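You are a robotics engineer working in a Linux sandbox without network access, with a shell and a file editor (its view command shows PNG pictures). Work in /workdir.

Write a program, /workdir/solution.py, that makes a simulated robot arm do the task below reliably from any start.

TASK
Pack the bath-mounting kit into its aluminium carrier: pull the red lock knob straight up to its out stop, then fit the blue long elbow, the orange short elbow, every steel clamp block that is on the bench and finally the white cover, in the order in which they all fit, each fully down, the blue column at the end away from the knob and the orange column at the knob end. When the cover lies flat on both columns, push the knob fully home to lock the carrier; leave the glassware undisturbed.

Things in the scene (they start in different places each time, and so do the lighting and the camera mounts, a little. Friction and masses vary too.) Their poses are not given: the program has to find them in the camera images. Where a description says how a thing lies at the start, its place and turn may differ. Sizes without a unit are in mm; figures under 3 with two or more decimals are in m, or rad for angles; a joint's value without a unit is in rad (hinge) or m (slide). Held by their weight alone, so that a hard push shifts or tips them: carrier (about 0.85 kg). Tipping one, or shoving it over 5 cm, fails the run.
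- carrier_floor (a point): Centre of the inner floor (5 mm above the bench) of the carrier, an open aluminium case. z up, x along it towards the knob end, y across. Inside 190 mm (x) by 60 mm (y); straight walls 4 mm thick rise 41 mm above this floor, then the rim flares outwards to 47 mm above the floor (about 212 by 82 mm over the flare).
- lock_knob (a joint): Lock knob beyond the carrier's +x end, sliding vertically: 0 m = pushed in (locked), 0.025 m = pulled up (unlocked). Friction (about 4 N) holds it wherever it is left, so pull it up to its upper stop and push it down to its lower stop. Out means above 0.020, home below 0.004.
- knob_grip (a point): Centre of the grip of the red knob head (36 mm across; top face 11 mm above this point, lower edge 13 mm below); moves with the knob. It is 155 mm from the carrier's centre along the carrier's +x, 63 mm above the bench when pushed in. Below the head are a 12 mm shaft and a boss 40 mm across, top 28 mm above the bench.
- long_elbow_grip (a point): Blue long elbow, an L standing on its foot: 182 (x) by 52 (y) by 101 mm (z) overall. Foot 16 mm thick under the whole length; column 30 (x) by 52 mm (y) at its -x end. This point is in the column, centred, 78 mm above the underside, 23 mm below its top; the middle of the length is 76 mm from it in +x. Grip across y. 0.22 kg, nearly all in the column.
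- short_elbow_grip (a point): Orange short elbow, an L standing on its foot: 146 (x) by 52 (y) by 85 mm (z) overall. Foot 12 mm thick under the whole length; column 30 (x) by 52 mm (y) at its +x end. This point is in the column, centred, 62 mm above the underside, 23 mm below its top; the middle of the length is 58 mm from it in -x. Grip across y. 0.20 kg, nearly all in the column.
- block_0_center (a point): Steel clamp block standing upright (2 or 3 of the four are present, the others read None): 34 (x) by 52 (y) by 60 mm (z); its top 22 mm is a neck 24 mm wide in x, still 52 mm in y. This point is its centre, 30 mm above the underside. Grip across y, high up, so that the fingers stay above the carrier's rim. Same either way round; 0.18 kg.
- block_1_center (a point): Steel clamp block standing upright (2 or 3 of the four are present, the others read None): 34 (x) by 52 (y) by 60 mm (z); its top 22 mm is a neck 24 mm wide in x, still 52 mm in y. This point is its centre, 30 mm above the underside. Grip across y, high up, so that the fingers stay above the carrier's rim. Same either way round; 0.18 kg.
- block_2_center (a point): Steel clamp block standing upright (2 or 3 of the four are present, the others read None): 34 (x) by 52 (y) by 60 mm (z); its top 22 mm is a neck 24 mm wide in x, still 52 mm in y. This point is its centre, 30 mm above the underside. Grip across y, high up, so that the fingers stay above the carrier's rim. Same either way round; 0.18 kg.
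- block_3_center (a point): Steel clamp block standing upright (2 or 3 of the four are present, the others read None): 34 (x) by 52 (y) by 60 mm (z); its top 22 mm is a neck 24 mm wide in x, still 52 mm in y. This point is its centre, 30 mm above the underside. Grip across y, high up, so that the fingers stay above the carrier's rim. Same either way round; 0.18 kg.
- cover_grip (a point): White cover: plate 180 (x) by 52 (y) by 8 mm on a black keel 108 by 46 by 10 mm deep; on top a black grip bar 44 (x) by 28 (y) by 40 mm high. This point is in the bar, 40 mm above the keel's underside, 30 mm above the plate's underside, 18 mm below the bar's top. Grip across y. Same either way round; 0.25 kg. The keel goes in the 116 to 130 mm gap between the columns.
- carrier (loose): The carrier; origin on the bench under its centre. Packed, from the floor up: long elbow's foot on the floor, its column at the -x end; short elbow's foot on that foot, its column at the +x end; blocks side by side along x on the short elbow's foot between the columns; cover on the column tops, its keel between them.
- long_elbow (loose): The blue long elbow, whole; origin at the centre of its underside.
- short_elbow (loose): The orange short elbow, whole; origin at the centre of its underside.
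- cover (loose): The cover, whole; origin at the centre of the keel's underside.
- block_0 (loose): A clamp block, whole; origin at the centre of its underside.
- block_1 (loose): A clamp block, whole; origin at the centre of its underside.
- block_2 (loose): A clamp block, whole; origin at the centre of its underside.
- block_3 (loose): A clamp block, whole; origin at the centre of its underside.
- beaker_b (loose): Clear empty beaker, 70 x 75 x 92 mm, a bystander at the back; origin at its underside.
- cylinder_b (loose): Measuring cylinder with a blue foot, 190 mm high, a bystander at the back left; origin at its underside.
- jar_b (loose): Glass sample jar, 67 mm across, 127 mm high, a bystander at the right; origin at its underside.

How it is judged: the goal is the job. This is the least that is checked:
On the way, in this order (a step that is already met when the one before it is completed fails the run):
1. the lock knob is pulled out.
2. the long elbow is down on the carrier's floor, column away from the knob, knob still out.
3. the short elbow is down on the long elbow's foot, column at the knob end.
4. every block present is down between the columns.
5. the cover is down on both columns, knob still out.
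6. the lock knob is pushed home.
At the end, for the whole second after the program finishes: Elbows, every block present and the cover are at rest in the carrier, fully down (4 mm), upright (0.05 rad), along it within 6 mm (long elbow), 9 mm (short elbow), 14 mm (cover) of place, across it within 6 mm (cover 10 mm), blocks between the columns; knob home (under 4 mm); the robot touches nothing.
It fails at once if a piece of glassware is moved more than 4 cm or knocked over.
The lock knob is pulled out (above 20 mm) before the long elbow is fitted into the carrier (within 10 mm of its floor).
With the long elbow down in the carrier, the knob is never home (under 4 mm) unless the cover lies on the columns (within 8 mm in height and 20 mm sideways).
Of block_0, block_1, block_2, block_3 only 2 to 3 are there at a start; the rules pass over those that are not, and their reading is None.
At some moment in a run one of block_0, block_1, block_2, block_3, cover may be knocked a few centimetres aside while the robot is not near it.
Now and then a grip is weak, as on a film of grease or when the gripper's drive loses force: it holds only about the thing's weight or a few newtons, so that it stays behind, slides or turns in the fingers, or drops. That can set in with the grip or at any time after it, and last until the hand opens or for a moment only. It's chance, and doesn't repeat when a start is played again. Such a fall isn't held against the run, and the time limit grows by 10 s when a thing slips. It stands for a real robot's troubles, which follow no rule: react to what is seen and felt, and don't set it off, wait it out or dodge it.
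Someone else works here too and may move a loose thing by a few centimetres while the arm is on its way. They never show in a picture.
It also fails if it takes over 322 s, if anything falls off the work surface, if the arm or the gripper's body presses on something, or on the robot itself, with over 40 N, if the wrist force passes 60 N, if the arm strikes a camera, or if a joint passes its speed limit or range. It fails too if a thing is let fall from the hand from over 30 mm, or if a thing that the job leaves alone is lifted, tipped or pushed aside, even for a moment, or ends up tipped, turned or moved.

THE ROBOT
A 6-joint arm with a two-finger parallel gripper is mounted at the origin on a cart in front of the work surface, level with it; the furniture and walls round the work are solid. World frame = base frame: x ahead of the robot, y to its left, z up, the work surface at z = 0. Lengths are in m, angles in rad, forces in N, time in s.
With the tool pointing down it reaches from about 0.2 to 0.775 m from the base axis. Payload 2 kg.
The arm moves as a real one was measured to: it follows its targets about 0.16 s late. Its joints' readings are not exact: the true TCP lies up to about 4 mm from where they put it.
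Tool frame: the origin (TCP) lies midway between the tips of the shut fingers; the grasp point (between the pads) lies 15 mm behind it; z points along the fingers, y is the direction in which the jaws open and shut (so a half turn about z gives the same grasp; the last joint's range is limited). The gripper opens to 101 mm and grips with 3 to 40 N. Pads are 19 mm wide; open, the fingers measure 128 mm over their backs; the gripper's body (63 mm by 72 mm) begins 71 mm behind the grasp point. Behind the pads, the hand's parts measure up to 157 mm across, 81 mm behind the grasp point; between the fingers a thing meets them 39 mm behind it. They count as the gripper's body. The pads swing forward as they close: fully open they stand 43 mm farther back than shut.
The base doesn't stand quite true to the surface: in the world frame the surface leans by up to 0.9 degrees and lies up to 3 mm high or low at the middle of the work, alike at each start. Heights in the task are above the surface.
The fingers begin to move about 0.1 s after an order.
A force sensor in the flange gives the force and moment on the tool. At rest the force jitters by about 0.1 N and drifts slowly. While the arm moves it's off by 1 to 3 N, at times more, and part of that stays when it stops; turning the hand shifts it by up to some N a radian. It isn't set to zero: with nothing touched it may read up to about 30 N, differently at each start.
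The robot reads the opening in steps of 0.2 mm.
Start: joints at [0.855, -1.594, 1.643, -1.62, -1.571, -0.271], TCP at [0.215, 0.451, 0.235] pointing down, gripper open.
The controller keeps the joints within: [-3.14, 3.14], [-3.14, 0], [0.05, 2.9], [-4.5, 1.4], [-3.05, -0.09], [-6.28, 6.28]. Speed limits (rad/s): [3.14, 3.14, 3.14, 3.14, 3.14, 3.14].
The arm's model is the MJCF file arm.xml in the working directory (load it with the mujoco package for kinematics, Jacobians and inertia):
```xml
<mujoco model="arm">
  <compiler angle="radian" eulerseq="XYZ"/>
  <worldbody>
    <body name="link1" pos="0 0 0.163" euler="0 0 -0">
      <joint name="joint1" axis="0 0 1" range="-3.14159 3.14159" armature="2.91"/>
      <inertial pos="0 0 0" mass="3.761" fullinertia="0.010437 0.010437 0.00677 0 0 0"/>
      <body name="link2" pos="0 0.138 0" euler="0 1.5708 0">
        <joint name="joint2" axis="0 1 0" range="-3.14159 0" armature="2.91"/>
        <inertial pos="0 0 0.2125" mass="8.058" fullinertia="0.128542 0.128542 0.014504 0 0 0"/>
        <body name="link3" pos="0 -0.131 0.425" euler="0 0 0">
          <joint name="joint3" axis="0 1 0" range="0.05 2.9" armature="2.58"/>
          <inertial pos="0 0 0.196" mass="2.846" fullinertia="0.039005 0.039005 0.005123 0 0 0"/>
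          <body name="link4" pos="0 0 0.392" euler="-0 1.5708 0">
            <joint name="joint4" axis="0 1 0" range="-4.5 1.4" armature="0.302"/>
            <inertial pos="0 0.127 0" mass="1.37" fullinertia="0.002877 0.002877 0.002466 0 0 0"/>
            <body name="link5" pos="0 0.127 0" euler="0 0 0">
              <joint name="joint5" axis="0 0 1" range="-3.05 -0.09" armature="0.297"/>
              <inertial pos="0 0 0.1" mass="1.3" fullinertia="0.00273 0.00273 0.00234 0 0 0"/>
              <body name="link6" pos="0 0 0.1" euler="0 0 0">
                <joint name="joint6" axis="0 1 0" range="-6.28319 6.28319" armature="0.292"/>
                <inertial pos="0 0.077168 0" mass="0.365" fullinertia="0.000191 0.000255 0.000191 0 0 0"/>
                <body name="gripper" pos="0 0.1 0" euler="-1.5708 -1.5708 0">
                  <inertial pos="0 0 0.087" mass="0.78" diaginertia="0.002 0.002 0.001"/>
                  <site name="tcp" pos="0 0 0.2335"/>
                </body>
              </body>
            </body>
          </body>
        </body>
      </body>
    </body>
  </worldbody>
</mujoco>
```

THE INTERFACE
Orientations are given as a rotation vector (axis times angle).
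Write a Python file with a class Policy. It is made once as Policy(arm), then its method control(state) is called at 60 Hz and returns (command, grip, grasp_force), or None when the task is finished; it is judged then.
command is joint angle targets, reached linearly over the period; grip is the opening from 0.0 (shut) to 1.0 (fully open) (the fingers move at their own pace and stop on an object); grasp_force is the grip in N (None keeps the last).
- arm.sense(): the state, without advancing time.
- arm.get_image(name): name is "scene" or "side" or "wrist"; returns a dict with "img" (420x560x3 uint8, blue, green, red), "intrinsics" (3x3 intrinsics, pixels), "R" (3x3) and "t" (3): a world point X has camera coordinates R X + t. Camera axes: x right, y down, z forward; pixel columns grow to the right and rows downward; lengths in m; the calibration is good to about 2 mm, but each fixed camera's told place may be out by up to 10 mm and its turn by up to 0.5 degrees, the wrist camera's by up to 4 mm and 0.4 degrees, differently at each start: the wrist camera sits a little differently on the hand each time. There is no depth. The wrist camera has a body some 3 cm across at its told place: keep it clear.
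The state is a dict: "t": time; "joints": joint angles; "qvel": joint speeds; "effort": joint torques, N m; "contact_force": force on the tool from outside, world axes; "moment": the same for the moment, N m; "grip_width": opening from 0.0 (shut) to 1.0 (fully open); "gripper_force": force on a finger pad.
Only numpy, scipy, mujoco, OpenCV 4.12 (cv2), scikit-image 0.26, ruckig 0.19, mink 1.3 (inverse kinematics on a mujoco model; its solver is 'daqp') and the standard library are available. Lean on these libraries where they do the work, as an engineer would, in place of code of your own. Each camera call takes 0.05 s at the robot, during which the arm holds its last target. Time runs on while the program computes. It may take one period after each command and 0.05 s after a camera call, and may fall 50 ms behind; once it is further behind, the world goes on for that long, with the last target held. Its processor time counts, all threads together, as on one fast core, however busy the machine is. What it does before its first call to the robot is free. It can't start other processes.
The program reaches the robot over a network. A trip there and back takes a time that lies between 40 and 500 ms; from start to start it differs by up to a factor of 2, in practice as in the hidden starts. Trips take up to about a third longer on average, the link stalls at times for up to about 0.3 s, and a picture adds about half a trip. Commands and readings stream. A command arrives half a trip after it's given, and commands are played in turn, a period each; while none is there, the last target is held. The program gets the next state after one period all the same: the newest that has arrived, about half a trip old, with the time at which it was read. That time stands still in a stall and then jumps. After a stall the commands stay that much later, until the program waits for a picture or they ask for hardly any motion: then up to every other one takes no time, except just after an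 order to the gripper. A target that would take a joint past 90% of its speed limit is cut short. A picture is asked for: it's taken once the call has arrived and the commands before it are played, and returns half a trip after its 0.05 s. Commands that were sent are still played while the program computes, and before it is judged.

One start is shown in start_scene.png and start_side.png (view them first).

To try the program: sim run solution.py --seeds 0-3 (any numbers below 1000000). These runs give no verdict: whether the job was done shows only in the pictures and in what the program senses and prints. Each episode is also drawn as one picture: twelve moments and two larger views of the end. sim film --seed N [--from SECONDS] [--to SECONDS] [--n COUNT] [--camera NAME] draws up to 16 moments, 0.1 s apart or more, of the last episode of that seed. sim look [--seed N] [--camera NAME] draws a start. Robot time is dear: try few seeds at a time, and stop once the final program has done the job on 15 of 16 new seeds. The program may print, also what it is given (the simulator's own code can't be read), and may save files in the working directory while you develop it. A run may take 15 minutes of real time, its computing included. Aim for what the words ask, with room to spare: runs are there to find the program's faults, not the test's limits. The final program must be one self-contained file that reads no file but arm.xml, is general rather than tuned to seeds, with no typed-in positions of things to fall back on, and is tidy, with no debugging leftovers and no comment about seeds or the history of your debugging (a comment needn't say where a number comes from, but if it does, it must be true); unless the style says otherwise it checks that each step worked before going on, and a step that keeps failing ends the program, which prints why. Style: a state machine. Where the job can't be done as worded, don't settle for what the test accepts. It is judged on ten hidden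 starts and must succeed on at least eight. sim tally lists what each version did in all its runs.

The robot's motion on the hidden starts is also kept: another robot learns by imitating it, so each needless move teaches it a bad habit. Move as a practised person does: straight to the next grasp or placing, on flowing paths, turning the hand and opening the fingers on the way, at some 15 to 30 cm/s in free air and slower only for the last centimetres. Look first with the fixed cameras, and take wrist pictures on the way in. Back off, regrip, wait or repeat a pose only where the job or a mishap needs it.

View /workdir/start_scene.png

View /workdir/start_side.png

```bash
cd /workdir; ls -la; cat arm.xml | head -5; sim --help; sim run --help; sim look --help; sim film --help; nproc; free -g; python -V
```

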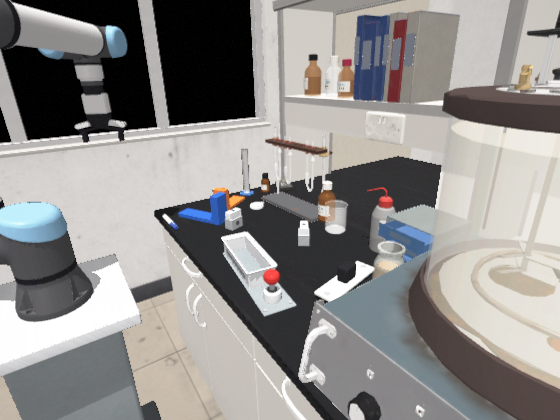

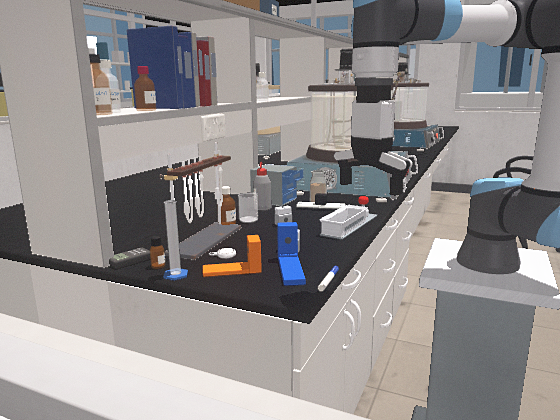

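```text
total 724
drwxr-xr-x  3 agent agent   4096 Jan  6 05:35 .
drwxr-xr-x 23 root  root    4096 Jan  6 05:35 ..
-rw-r--r--  1 agent agent   1909 Jan  1  1970 arm.xml
drwxr-xr-x  2 agent agent   4096 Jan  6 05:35 pics
-rw-r--r--  1 agent agent 316343 Jan  1  1970 start_scene.png
-rw-r--r--  1 agent agent 404655 Jan  1  1970 start_side.png
<mujoco model="arm">
  <compiler angle="radian" eulerseq="XYZ"/>
  <worldbody>
    <body name="link1" pos="0 0 0.163" euler="0 0 -0">
      <joint name="joint1" axis="0 0 1" range="-3.14159 3.14159" armature="2.91"/>
usage: sim [-h] {run,look,film,tally} ...

positional arguments:
  {run,look,film,tally}

options:
  -h, --help            show this help message and exit
usage: sim run [-h] [--seeds SEEDS] [--film] program

positional arguments:
  program

options:
  -h, --help     show this help message and exit
  --seeds SEEDS
  --film
usage: sim look [-h] [--seed SEED] [--camera CAMERA]

options:
  -h, --help       show this help message and exit
  --seed SEED
  --camera CAMERA
usage: sim film [-h] [--seed SEED] [--from START] [--to STOP] [--n N]
                [--camera CAMERA]

options:
  -h, --help       show this help message and exit
  --seed SEED
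  --from START
  --to STOP
  --n N
  --camera CAMERA
4
               total        used        free      shared  buff/cache   available
Mem:               7           0           6           0           0           7
Swap:              0           0           0
Python 3.13.15
```

```bash
cd /workdir; time sim look --seed 1; sim look --seed 1 --camera wrist; sim look --seed 2 --camera side; ls -la pics; sim tally; python -c "
import cv2,glob
for f in glob.glob('pics/*'): print(f,cv2.imread(f).shape)"; pip list 2>/dev/null
```

```text
picture: /workdir/pics/look_1.png
picture: /workdir/pics/look_2.png
picture: /workdir/pics/look_3.png
total 1056
drwxr-xr-x 2 agent agent   4096 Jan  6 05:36 .
drwxr-xr-x 3 agent agent   4096 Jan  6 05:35 ..
-rw-r--r-- 1 agent agent 313995 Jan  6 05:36 look_1.png
-rw-r--r-- 1 agent agent 341753 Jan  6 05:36 look_2.png
-rw-r--r-- 1 agent agent 413098 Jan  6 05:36 look_3.png
no runs yet
pics/look_3.png (420, 560, 3)
pics/look_1.png (420, 560, 3)
pics/look_2.png (420, 560, 3)

real	0m4.279s
user	0m0.031s
sys	0m0.000s
```

View /workdir/pics/look_1.png

View /workdir/pics/look_2.png

View /workdir/pics/look_3.png

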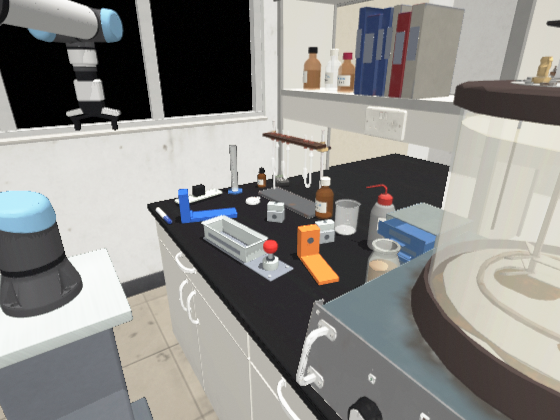

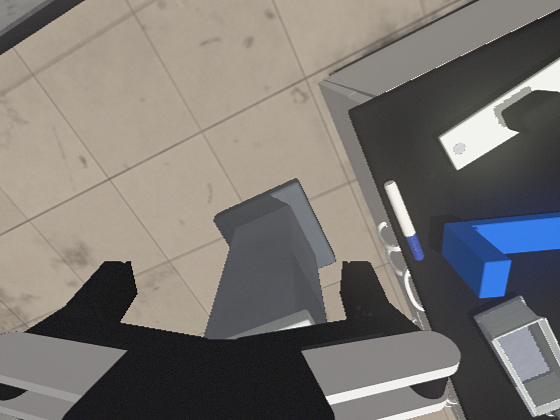

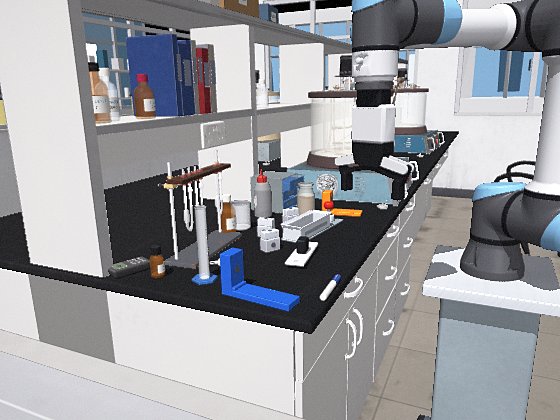

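```bash
cd /workdir; mkdir -p dev data; cat > dev/probe0.py <<'E'
import numpy as np, pickle, time
class Policy:
    def __init__(s,arm):
        s.arm=arm; s.n=0; s.log=[]; s.im=[]
    def control(s,st):
        if s.n==0:
            s.q=np.array(st['joints']); print(st)
            for c in ('scene','side','wrist'):
                d=s.arm.get_image(c); s.im.append((c,d,s.arm.sense()))
                print(c,{k:v for k,v in d.items() if k!='img'},-d['R'].T@d['t'],s.arm.sense()['t'])
        s.n+=1; s.log.append(st)
        if s.n%6==0: print(s.n,round(st['t'],3),st['grip_width'],st['gripper_force'])
        if s.n in(60,130): s.im.append(('wrist',s.arm.get_image('wrist'),s.arm.sense()))
        if s.n>135:
            pickle.dump((s.im,s.log),open('data/p0.pkl','wb')); return None
        return s.q,(0.52 if s.n<60 else 0.),20.
E
time sim run dev/probe0.py --seeds 1; for i in 3 4 5 6 7 8 9 10; do sim look --seed $i; done; python -c "
import cv2,numpy as np
I=[cv2.resize(cv2.imread(f'pics/look_{i}.png')[130:340,130:450],None,fx=2,fy=2,interpolation=cv2.INTER_CUBIC) for i in range(4,12)]
cv2.imwrite('pics/m.png',np.vstack([np.hstack(I[i:i+2]) for i in (0,2,4,6)]))"
```

View /workdir/pics/m.png

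```text
seed 1: ran (4.58 s)
  peaks (forces smoothed over 0.04 s; joint_speed as a share of its limit): {'wrist_N': 0.17, 'joint_speed': 0.0}
  printed:
    {'t': 0.0, 'joints': array([ 0.8547  , -1.5939  ,  1.6434  , -1.6203  , -1.5708  , -0.271296]), 'qvel': array([-0.00019157,  0.00057208, -0.00182831, -0.00041148,  0.00261066,
            0.00173598]), 'effort': array([ 1.21220055e-01, -2.14564300e+01, -2.25117051e+01, -2.40220794e+00,
            2.60501983e-02,  5.34888997e-03]), 'contact_force': array([ 0.67656808, -4.90374236, -2.14784111]), 'moment': array([-0.04655402,  0.02423359, -0.06123121]), 'gripper_force': 0.0, 'grip_width': 0.9997619047619049}
    scene {'intrinsics': array([[337.91280238,   0.        , 278.64010121],
           [  0.        , 337.91280238, 206.22023341],
           [  0.        ,   0.        ,   1.        ]]), 'R': array([[ 0.83040436, -0.55713005,  0.00589103],
           [-0.20891932, -0.32116202, -0.92369241],
           [ 0.51650878,  0.76580746, -0.38308957]]), 't': array([-0.52692198,  0.1957722 ,  0.75319827])} [ 0.08942539 -0.80749433  0.47247981] 0.1417
    side {'intrinsics': array([[456.38712152,   0.        , 275.40800771],
           [  0.        , 456.38712152, 213.64853367],
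           [  0.        ,   0.        ,   1.        ]]), 'R': array([[-0.91666283, -0.39963303, -0.00476374],
           [-0.10125836,  0.24376006, -0.96453501],
           [ 0.38662126, -0.88367102, -0.26391197]]), 't': array([0.52951572, 0.13241296, 1.20270652])} [0.03380339 1.24213188 0.44764806] 0.3417
    wrist {'intrinsics': array([[320.22511003,   0.        , 278.77690647],
           [  0.        , 320.22511003, 207.5720462 ],
           [  0.        ,   0.        ,   1.        ]]), 'R': array([[ 9.02666855e-01, -4.30339817e-01,  4.36804799e-04],
           [-3.93133580e-01, -8.24210552e-01,  4.07581837e-01],
           [-1.75038674e-01, -3.68082337e-01, -9.13168580e-01]]), 't': array([-0.01763041,  0.37521732,  0.61380594])} [0.27086469 0.52760213 0.40758424] 0.5333
    6 0.617 0.9997619047619049 0.0
    12 0.725 0.9997619047619049 0.0
    18 0.817 0.9511904761904761 0.0
    24 0.925 0.8500000000000001 0.0
    30 1.025 0.7245238095238096 0.0
    36 1.117 0.5828571428571429 0.0
    42 1.217 0.5201190476190476 0.0
    48 1.325 0.5201190476190476 0.0
    54 1.425 0.5201190476190476 0.0
    60 1.517 0.5201190476190476 0.0
    66 1.817 0.5201190476190476 0.0
    72 1.917 0.5201190476190476 0.0
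    78 2.017 0.40678571428571425 0.0
    84 2.108 0.2914285714285714 0.0
    90 2.217 0.15583333333333332 0.0
    96 2.308 0.04047619047619048 0.0
    102 2.417 0.0 0.0
    108 2.517 -0.0 0.0
    114 2.6 -0.0 0.0
    120 2.717 -0.0 0.0
    126 2.808 -0.0 0.0
    132 3.117 -0.0 0.0
seed 1 drawn, picture: /workdir/pics/film_1_1.png
1 run
picture: /workdir/pics/look_4.png
picture: /workdir/pics/look_5.png
picture: /workdir/pics/look_6.png
picture: /workdir/pics/look_7.png
picture: /workdir/pics/look_8.png
picture: /workdir/pics/look_9.png
picture: /workdir/pics/look_10.png
picture: /workdir/pics/look_11.png

real	0m8.716s
user	0m0.028s
sys	0m0.005s
```

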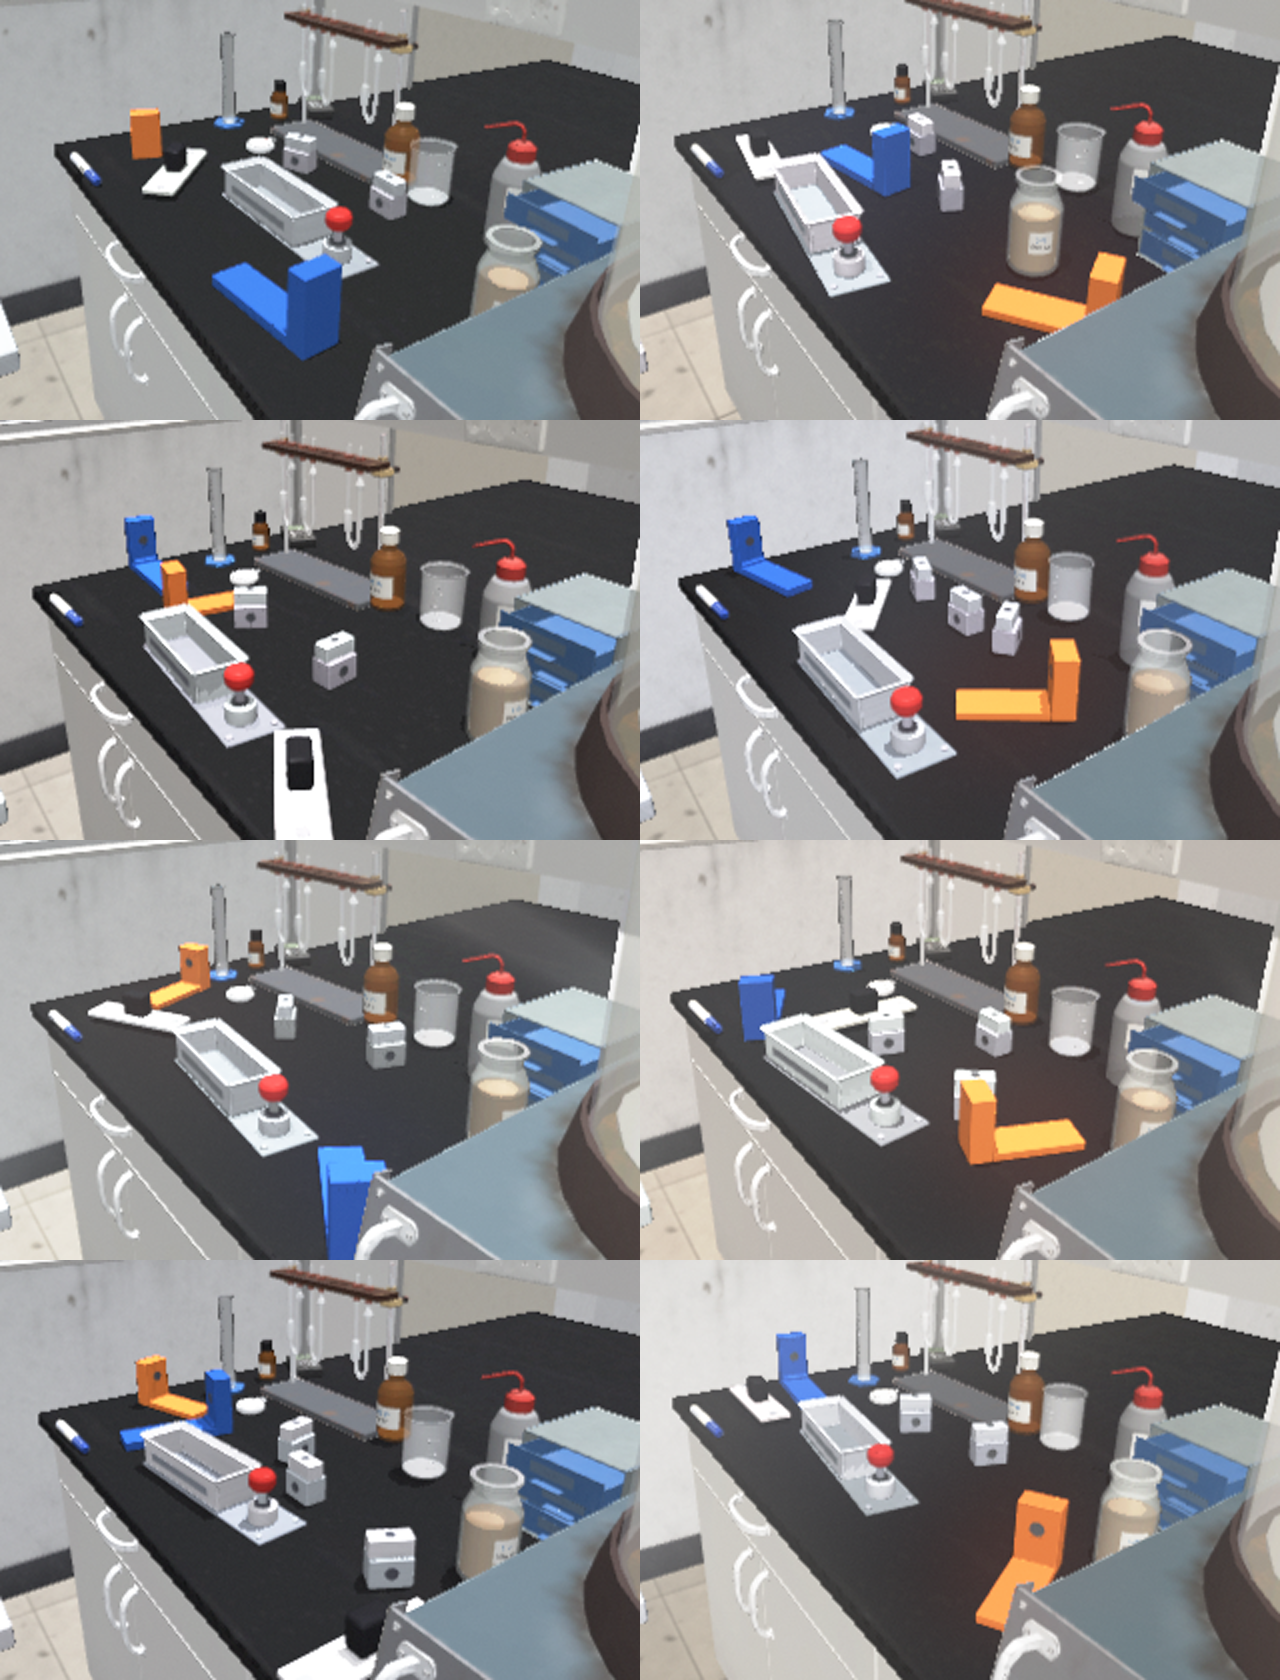

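```bash
cd /workdir; cat > dev/a.py <<'E'
import pickle,numpy as np,cv2,mujoco
np.set_printoptions(precision=4,suppress=True)
im,log=pickle.load(open('data/p0.pkl','rb'))
m=mujoco.MjModel.from_xml_path('arm.xml');d=mujoco.MjData(m);d.qpos[:]=log[0]['joints'];mujoco.mj_forward(m,d)
p=d.site_xpos[0];R=d.site_xmat[0].reshape(3,3);print(p,R)
w=im[2][1];print(R.T@(-w['R'].T@w['t']-p),R.T@w['R'].T)
out=[]
for c,v,_ in im[:2]:
    X,Y=np.meshgrid(np.arange(1.0,.2,-.001),np.arange(.6,-.6,-.001),indexing='ij')
    P=np.stack([X,Y,0*X],-1)@v['R'].T+v['t'];u=P@v['intrinsics'].T;u=(u[...,:2]/u[...,2:]).astype('f4')
    o=cv2.remap(v['img'],u,None,cv2.INTER_LINEAR)
    o[::100]=(0,255,0);o[:,::100]=(0,255,0);out.append(o)
cv2.imwrite('pics/m.png',np.vstack(out))
cv2.imwrite('pics/m2.png',np.hstack([i[1]['img'] for i in im[2:]]))
E
python dev/a.py
```

View /workdir/pics/m.png

View /workdir/pics/m2.png

```text
[0.2151 0.4513 0.235 ] [[ 0.4303  0.9027  0.    ]
 [ 0.9027 -0.4303 -0.    ]
 [-0.      0.     -1.    ]]
[ 0.0928  0.0175 -0.1726] [[-0.0001 -0.9132 -0.4076]
 [ 1.     -0.0002  0.0004]
 [-0.0004 -0.4076  0.9132]]
```

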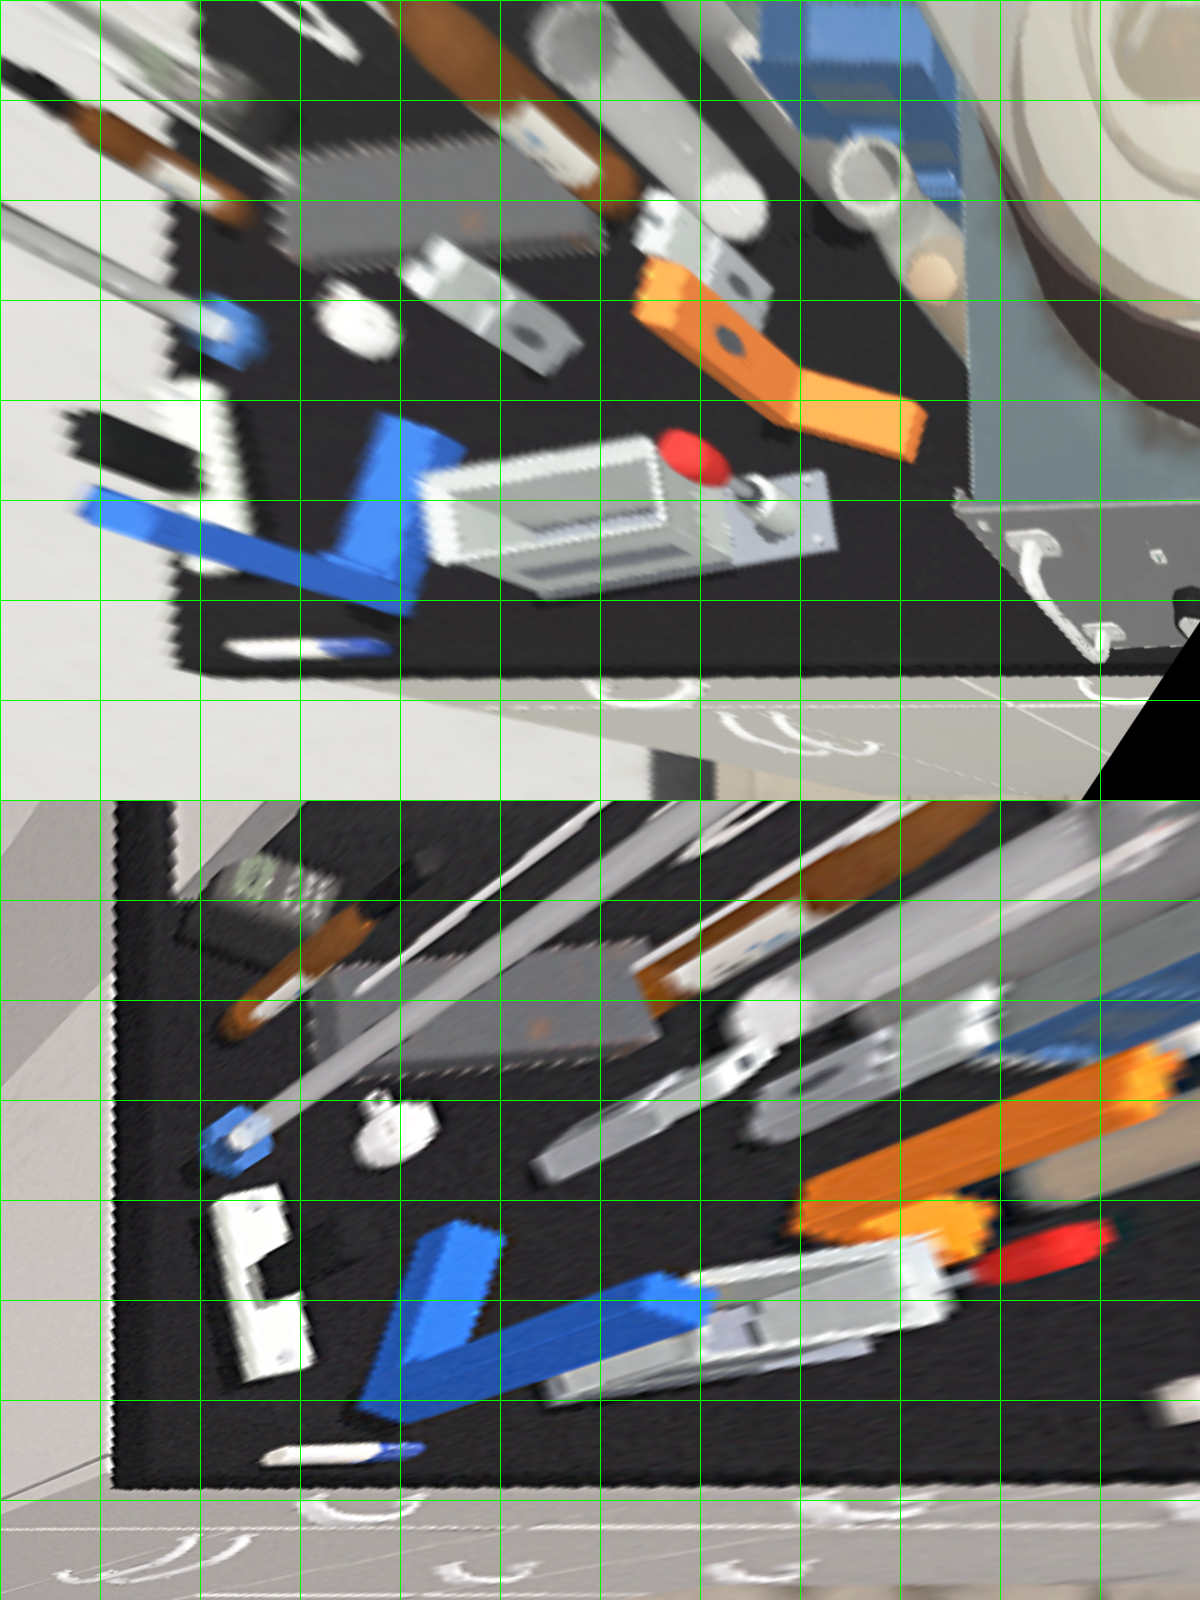

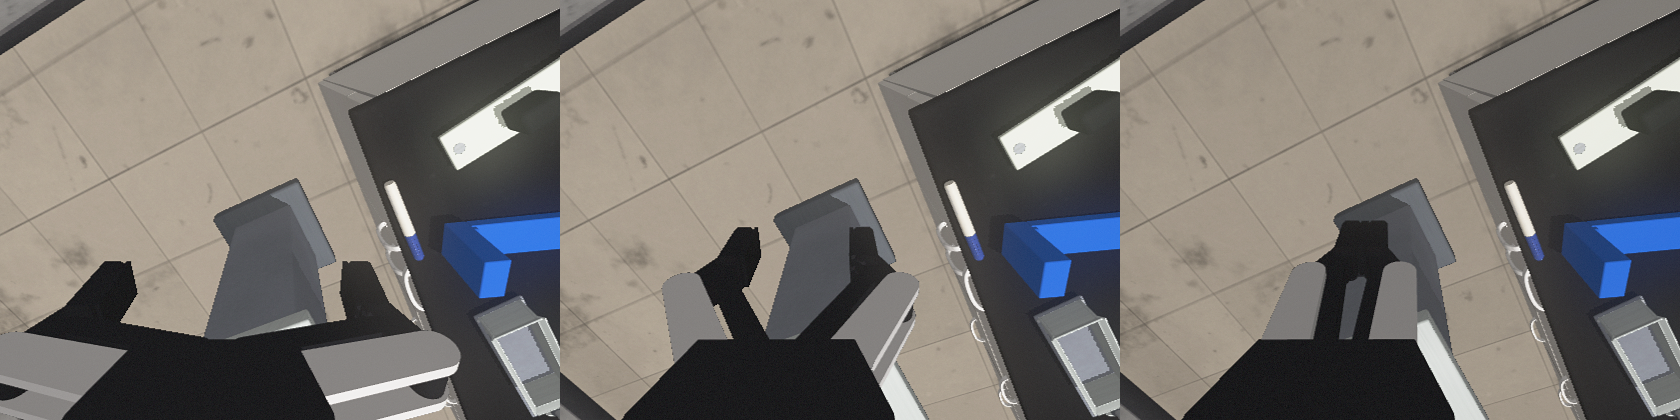

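```bash
cd /workdir; cat > dev/probe1.py <<'E'
import numpy as np, pickle, time, mujoco, mink
from scipy.spatial.transform import Rotation as Rot
class Policy:
    def __init__(s,arm):
        s.arm=arm; s.im=[]; s.log=[]
        s.m=mujoco.MjModel.from_xml_path('arm.xml'); s.c=mink.Configuration(s.m); s.task=mink.FrameTask('tcp','site',1.,1.)
        s.g=s.run()
    def ik(s,p):
        R=Rot.from_euler('ZYX',[p[3],0,np.pi]).as_matrix()
        s.task.set_target(mink.SE3.from_rotation_and_translation(mink.SO3.from_matrix(R),p[:3]))
        for _ in range(2): s.c.integrate_inplace(mink.solve_ik(s.c,[s.task],1.,'daqp',1e-9,limits=[]),1.)
        return s.c.q
    def pic(s,c): s.im.append((c,s.arm.get_image(c),s.arm.sense()))
    def run(s):
        s.c.update(s.st['joints'])
        for c in('scene','side','wrist'): s.pic(c)
        p=np.array([.2151,.4513,.235,1.126])
        for g in ([.46,.3,.25,1.57],[.47,.05,.16,1.57],[.47,-.17,.17,1.57],[.53,-.03,.17,0.],[.47,-.03,.16,-1.57]):
            g=np.array(g);n=int(60*max(1.,np.linalg.norm((g-p)[:3])/.18,abs(g[3]-p[3])/1.))
            for i in range(1,n+1):
                u=i/n; yield s.ik(p+(g-p)*u**3*(10-15*u+6*u*u)),.75,20
            p=g; s.pic('wrist')
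        for i in range(20): yield s.ik(p),.75,20
        s.pic('wrist')
        pickle.dump((s.im,s.log),open('data/s_%d.pkl'%int(s.im[0][1]['img'].sum()),'wb')); print(int(s.im[0][1]['img'].sum()),[i[2]['t'] for i in s.im[:3]])
    def control(s,st):
        s.st=st; r=next(s.g,None); s.log.append((st,r)); return r
E
time sim run dev/probe1.py --seeds 3-10 | tee data/p1.txt | grep -v drawn
```

```text
seed 3: ran (10.97 s)
  peaks (forces smoothed over 0.04 s; joint_speed as a share of its limit): {'wrist_N': 0.89, 'joint_speed': 0.69}; upsets: ['long_elbow was moved 25 mm at 4.6 s']
  printed:
    90393810 [0.15, 0.35, 0.5417]
seed 4: ran (10.89 s)
  peaks (forces smoothed over 0.04 s; joint_speed as a share of its limit): {'wrist_N': 0.89, 'joint_speed': 0.69}
  printed:
    97311874 [0.15, 0.3333, 0.525]
seed 5: ran (10.98 s)
  peaks (forces smoothed over 0.04 s; joint_speed as a share of its limit): {'wrist_N': 1.12, 'joint_speed': 0.69}
  printed:
    87473502 [0.15, 0.35, 0.5583]
seed 6: ran (10.64 s)
  peaks (forces smoothed over 0.04 s; joint_speed as a share of its limit): {'wrist_N': 1.64, 'joint_speed': 0.69}
  printed:
    99301676 [0.1167, 0.2667, 0.4167]
seed 7: ran (10.6 s)
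  peaks (forces smoothed over 0.04 s; joint_speed as a share of its limit): {'wrist_N': 0.9, 'joint_speed': 0.69}
  printed:
    97762756 [0.1167, 0.2917, 0.4583]
seed 8: ran (10.64 s)
  peaks (forces smoothed over 0.04 s; joint_speed as a share of its limit): {'wrist_N': 0.89, 'joint_speed': 0.69}
  printed:
    103523863 [0.1167, 0.2667, 0.4167]
seed 9: ran (10.94 s)
  peaks (forces smoothed over 0.04 s; joint_speed as a share of its limit): {'wrist_N': 0.9, 'joint_speed': 0.69}
  printed:
    90291555 [0.15, 0.35, 0.5583]
seed 10: ran (11.26 s)
  peaks (forces smoothed over 0.04 s; joint_speed as a share of its limit): {'wrist_N': 0.9, 'joint_speed': 0.69}
  printed:
    105866721 [0.15, 0.3667, 0.5833]
8 run

real	0m49.737s
user	0m0.036s
sys	0m0.017s
```

```bash
cd /workdir; i=3; for k in 90393810 97311874 87473502 99301676 97762756 103523863 90291555 105866721; do mv data/s_$k.pkl data/s$i.pkl; i=$((i+1)); done
python -c "
import cv2,numpy as np,pickle
rows=[]
for s in (4,8):
    im,log=pickle.load(open(f'data/s{s}.pkl','rb'))
    I=[i[1]['img'] for i in im[3:]]
    rows+=[np.hstack(I[:3]),np.hstack(I[3:])]
cv2.imwrite('pics/m.png',np.vstack(rows))"
```

View /workdir/pics/m.png

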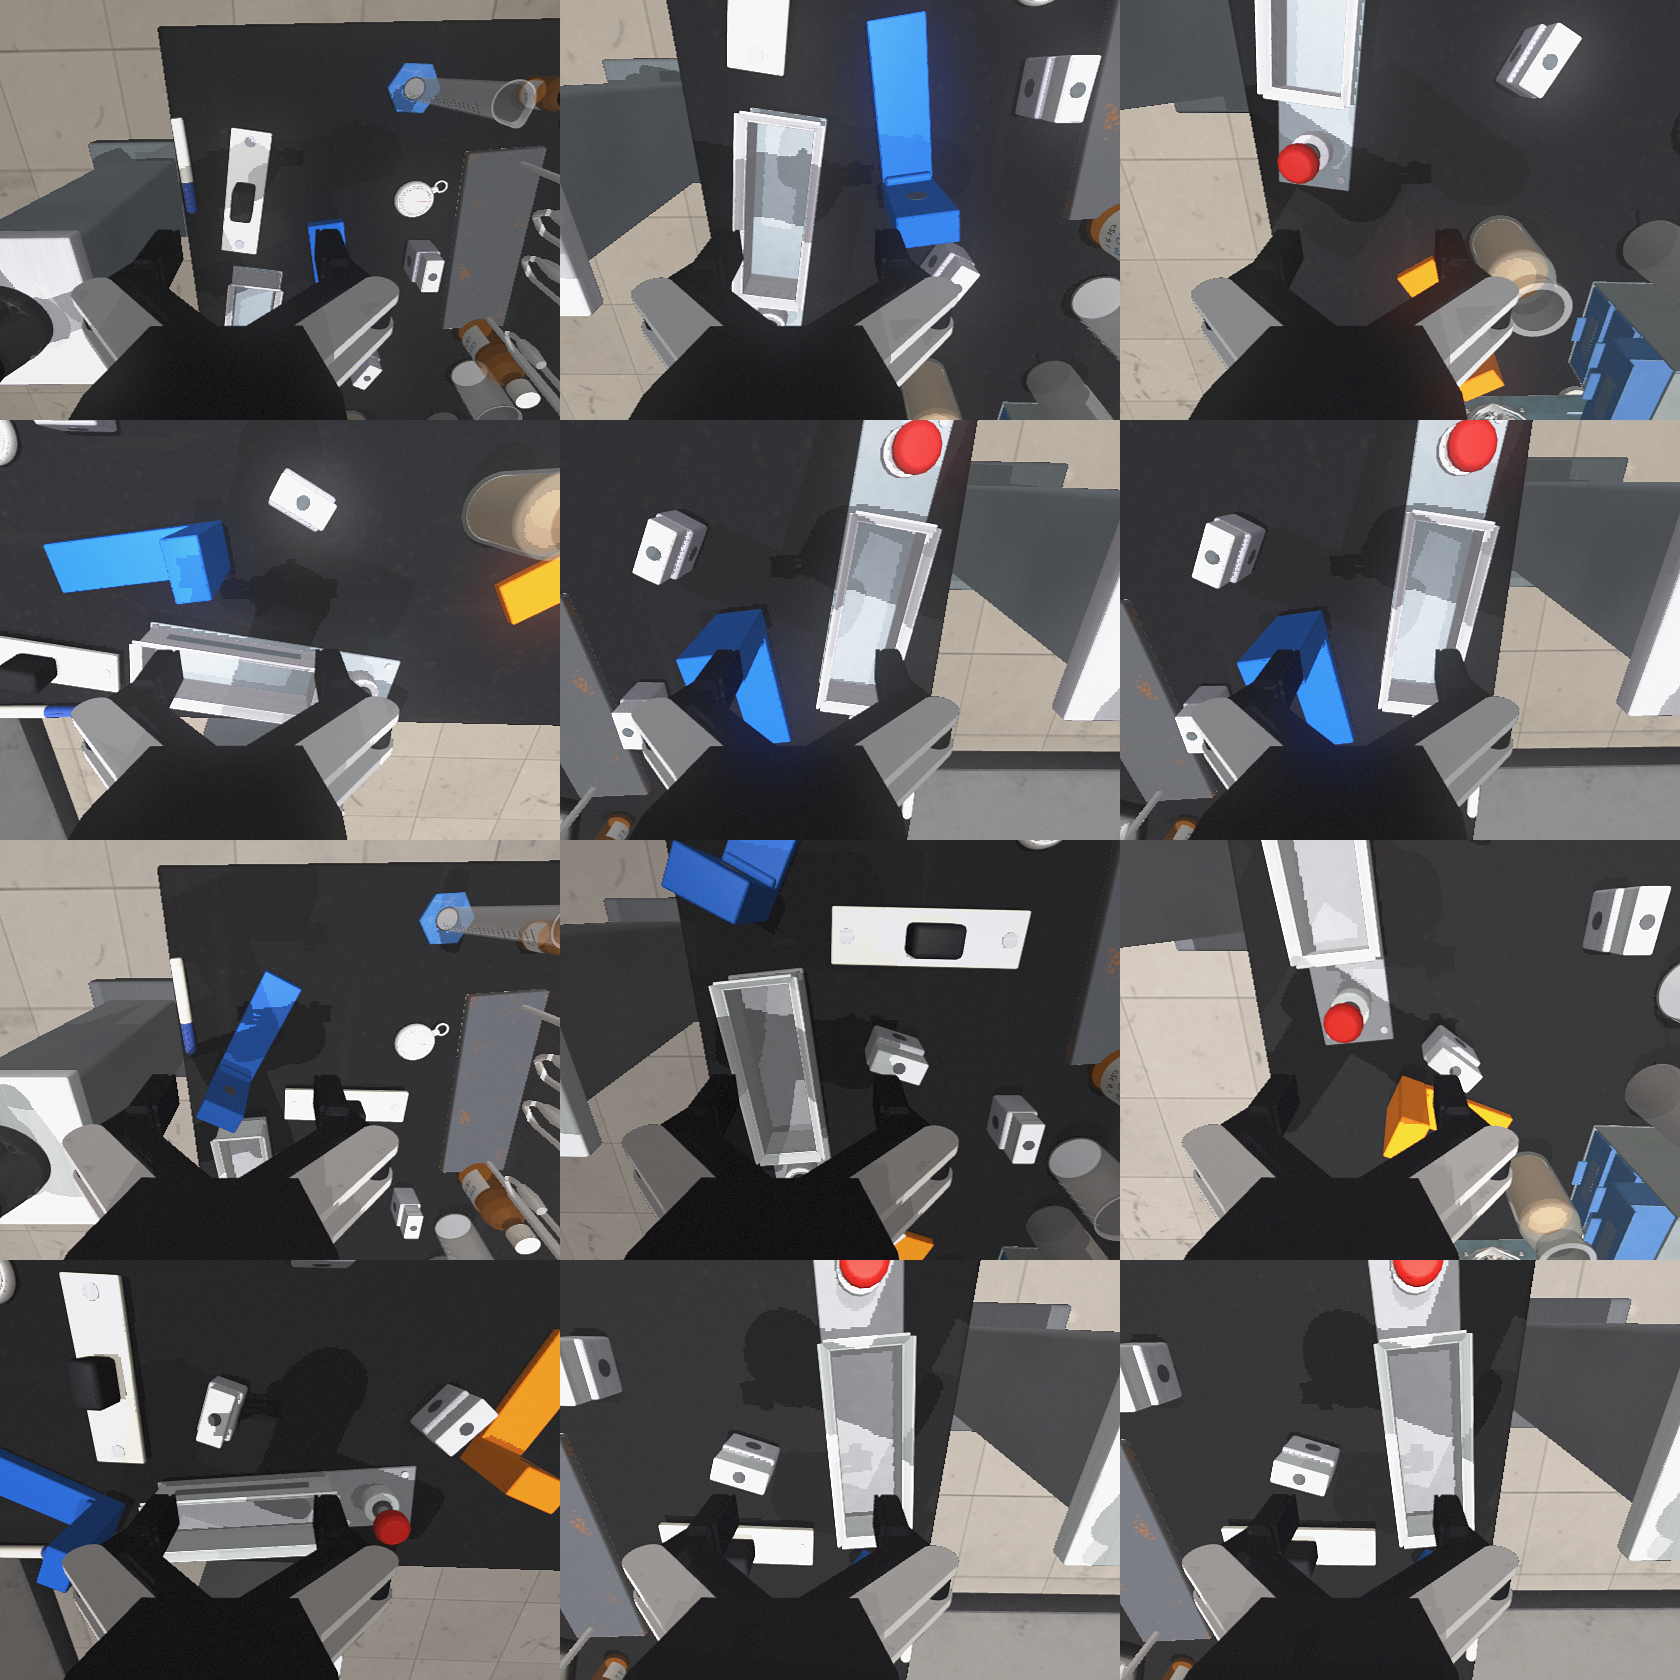

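```bash
cd /workdir; python -c "
import cv2,numpy as np,pickle
np.set_printoptions(precision=3,suppress=True,linewidth=150)
L=lambda s:pickle.load(open(f'data/s{s}.pkl','rb'))
a,log=L(4);b,_=L(8)
z=lambda im,i,x,y,n=140:cv2.resize(im[i][1]['img'][y:y+n,x:x+n],(560,560),interpolation=cv2.INTER_CUBIC)
cv2.imwrite('pics/m.png',np.vstack([np.hstack([z(a,4,150,90),z(a,5,120,70),z(a,6,110,180)]),np.hstack([z(b,6,280,180),z(a,7,50,60),z(b,4,300,30)]),np.hstack([z(b,0,190,200,100),z(a,2,50,220),z(a,2,300,220)])]))
for st,r in log[::14]:
  if r: print(round(st['t'],2),st['contact_force'],st['moment'],(r[0]-st['joints'])[[0,5]],st['qvel'][[0,5]])
"
```

View /workdir/pics/m.png

```text
0.0 [-6.093 -0.613 -1.784] [ 0.003  0.187 -0.064] [-0. -0.] [-0.  0.]
0.76 [-6.113 -0.63  -2.079] [ 0.009  0.202 -0.071] [-0.017 -0.03 ] [-0.007 -0.012]
0.99 [-6.897 -0.223 -2.372] [ 0.062  0.267 -0.062] [-0.081 -0.142] [-0.161 -0.282]
1.23 [-6.084 -0.12  -1.721] [ 0.06   0.274 -0.062] [-0.145 -0.258] [-0.441 -0.774]
1.46 [-4.7   -0.418 -2.544] [ 0.014  0.213 -0.059] [-0.16  -0.293] [-0.609 -1.087]
1.69 [-5.834 -1.857 -1.762] [-0.044  0.139 -0.063] [-0.121 -0.233] [-0.553 -1.03 ]
1.93 [-3.761 -2.052 -1.236] [-0.082  0.077 -0.055] [-0.059 -0.119] [-0.344 -0.668]
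2.34 [-4.756 -1.698 -1.596] [-0.038  0.13  -0.055] [-0.002 -0.003] [-0.015 -0.039]
2.58 [-4.613 -1.052 -1.522] [-0.001  0.157 -0.052] [-0.023 -0.024] [-0.016 -0.019]
2.81 [-4.412 -0.713 -1.307] [ 0.084  0.136 -0.048] [-0.091 -0.09 ] [-0.197 -0.195]
3.04 [-4.699 -1.129 -2.598] [ 0.048  0.156 -0.053] [-0.155 -0.155] [-0.478 -0.475]
3.27 [-3.638 -1.379 -1.409] [-0.039  0.144 -0.054] [-0.167 -0.167] [-0.645 -0.639]
3.51 [-4.836 -1.8   -0.962] [-0.125  0.132 -0.055] [-0.111 -0.111] [-0.558 -0.552]
3.74 [-4.353 -2.071 -1.935] [-0.148  0.152 -0.051] [-0.033 -0.034] [-0.267 -0.266]
3.97 [-4.522 -1.774 -2.06 ] [-0.081  0.154 -0.046] [-0.023 -0.024] [-0.04  -0.039]
4.4 [-4.582 -1.104 -1.483] [ 0.015  0.146 -0.054] [-0.124 -0.124] [-0.04  -0.044]
4.63 [-3.737 -0.466 -1.765] [ 0.1    0.148 -0.047] [-0.237 -0.237] [-0.363 -0.362]
4.87 [-3.496  0.205 -0.821] [ 0.022  0.142 -0.049] [-0.232 -0.231] [-0.645 -0.636]
5.1 [-4.199 -1.093 -2.478] [-0.114  0.15  -0.057] [-0.121 -0.121] [-0.561 -0.556]
5.64 [-4.327 -1.174 -1.838] [-0.064  0.157 -0.053] [0.002 0.018] [-0.01 -0.01]
5.88 [-5.117 -1.881 -1.856] [-0.086  0.172 -0.053] [0.031 0.186] [0.045 0.278]
6.12 [-5.622 -1.984 -2.369] [-0.095  0.194 -0.055] [0.071 0.428] [0.193 1.155]
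6.35 [-7.383 -1.389 -2.07 ] [-0.061  0.201 -0.06 ] [0.094 0.57 ] [0.325 1.955]
6.58 [-7.13   1.334 -2.22 ] [ 0.046  0.2   -0.085] [0.085 0.524] [0.358 2.154]
6.82 [-6.345  3.535 -2.73 ] [ 0.127  0.17  -0.078] [0.051 0.316] [0.265 1.637]
7.05 [-6.059  4.03  -1.398] [ 0.158  0.144 -0.086] [0.014 0.087] [0.113 0.712]
7.47 [-5.788  4.039 -1.712] [ 0.113  0.159 -0.072] [-0.001  0.04 ] [0.002 0.02 ]
7.71 [-5.19   3.927 -1.175] [ 0.113  0.136 -0.071] [-0.005  0.205] [-0.008  0.426]
7.94 [-5.191  5.587 -1.795] [ 0.134  0.12  -0.07 ] [-0.01  0.39] [-0.026  1.111]
8.18 [-4.437  4.654 -1.713] [ 0.162  0.091 -0.065] [-0.012  0.469] [-0.043  1.694]
8.4 [-3.403  6.308 -2.241] [ 0.161  0.063 -0.058] [-0.011  0.403] [-0.047  1.7  ]
8.64 [-0.664  5.071 -2.142] [ 0.141  0.04  -0.045] [-0.006  0.199] [-0.034  1.134]
9.07 [-0.213  5.032 -1.95 ] [ 0.126 -0.01  -0.037] [-0.     0.004] [-0.002  0.049]
9.31 [-0.286  5.222 -1.494] [ 0.131 -0.006 -0.038] [-0.  0.] [-0.     0.003]
```

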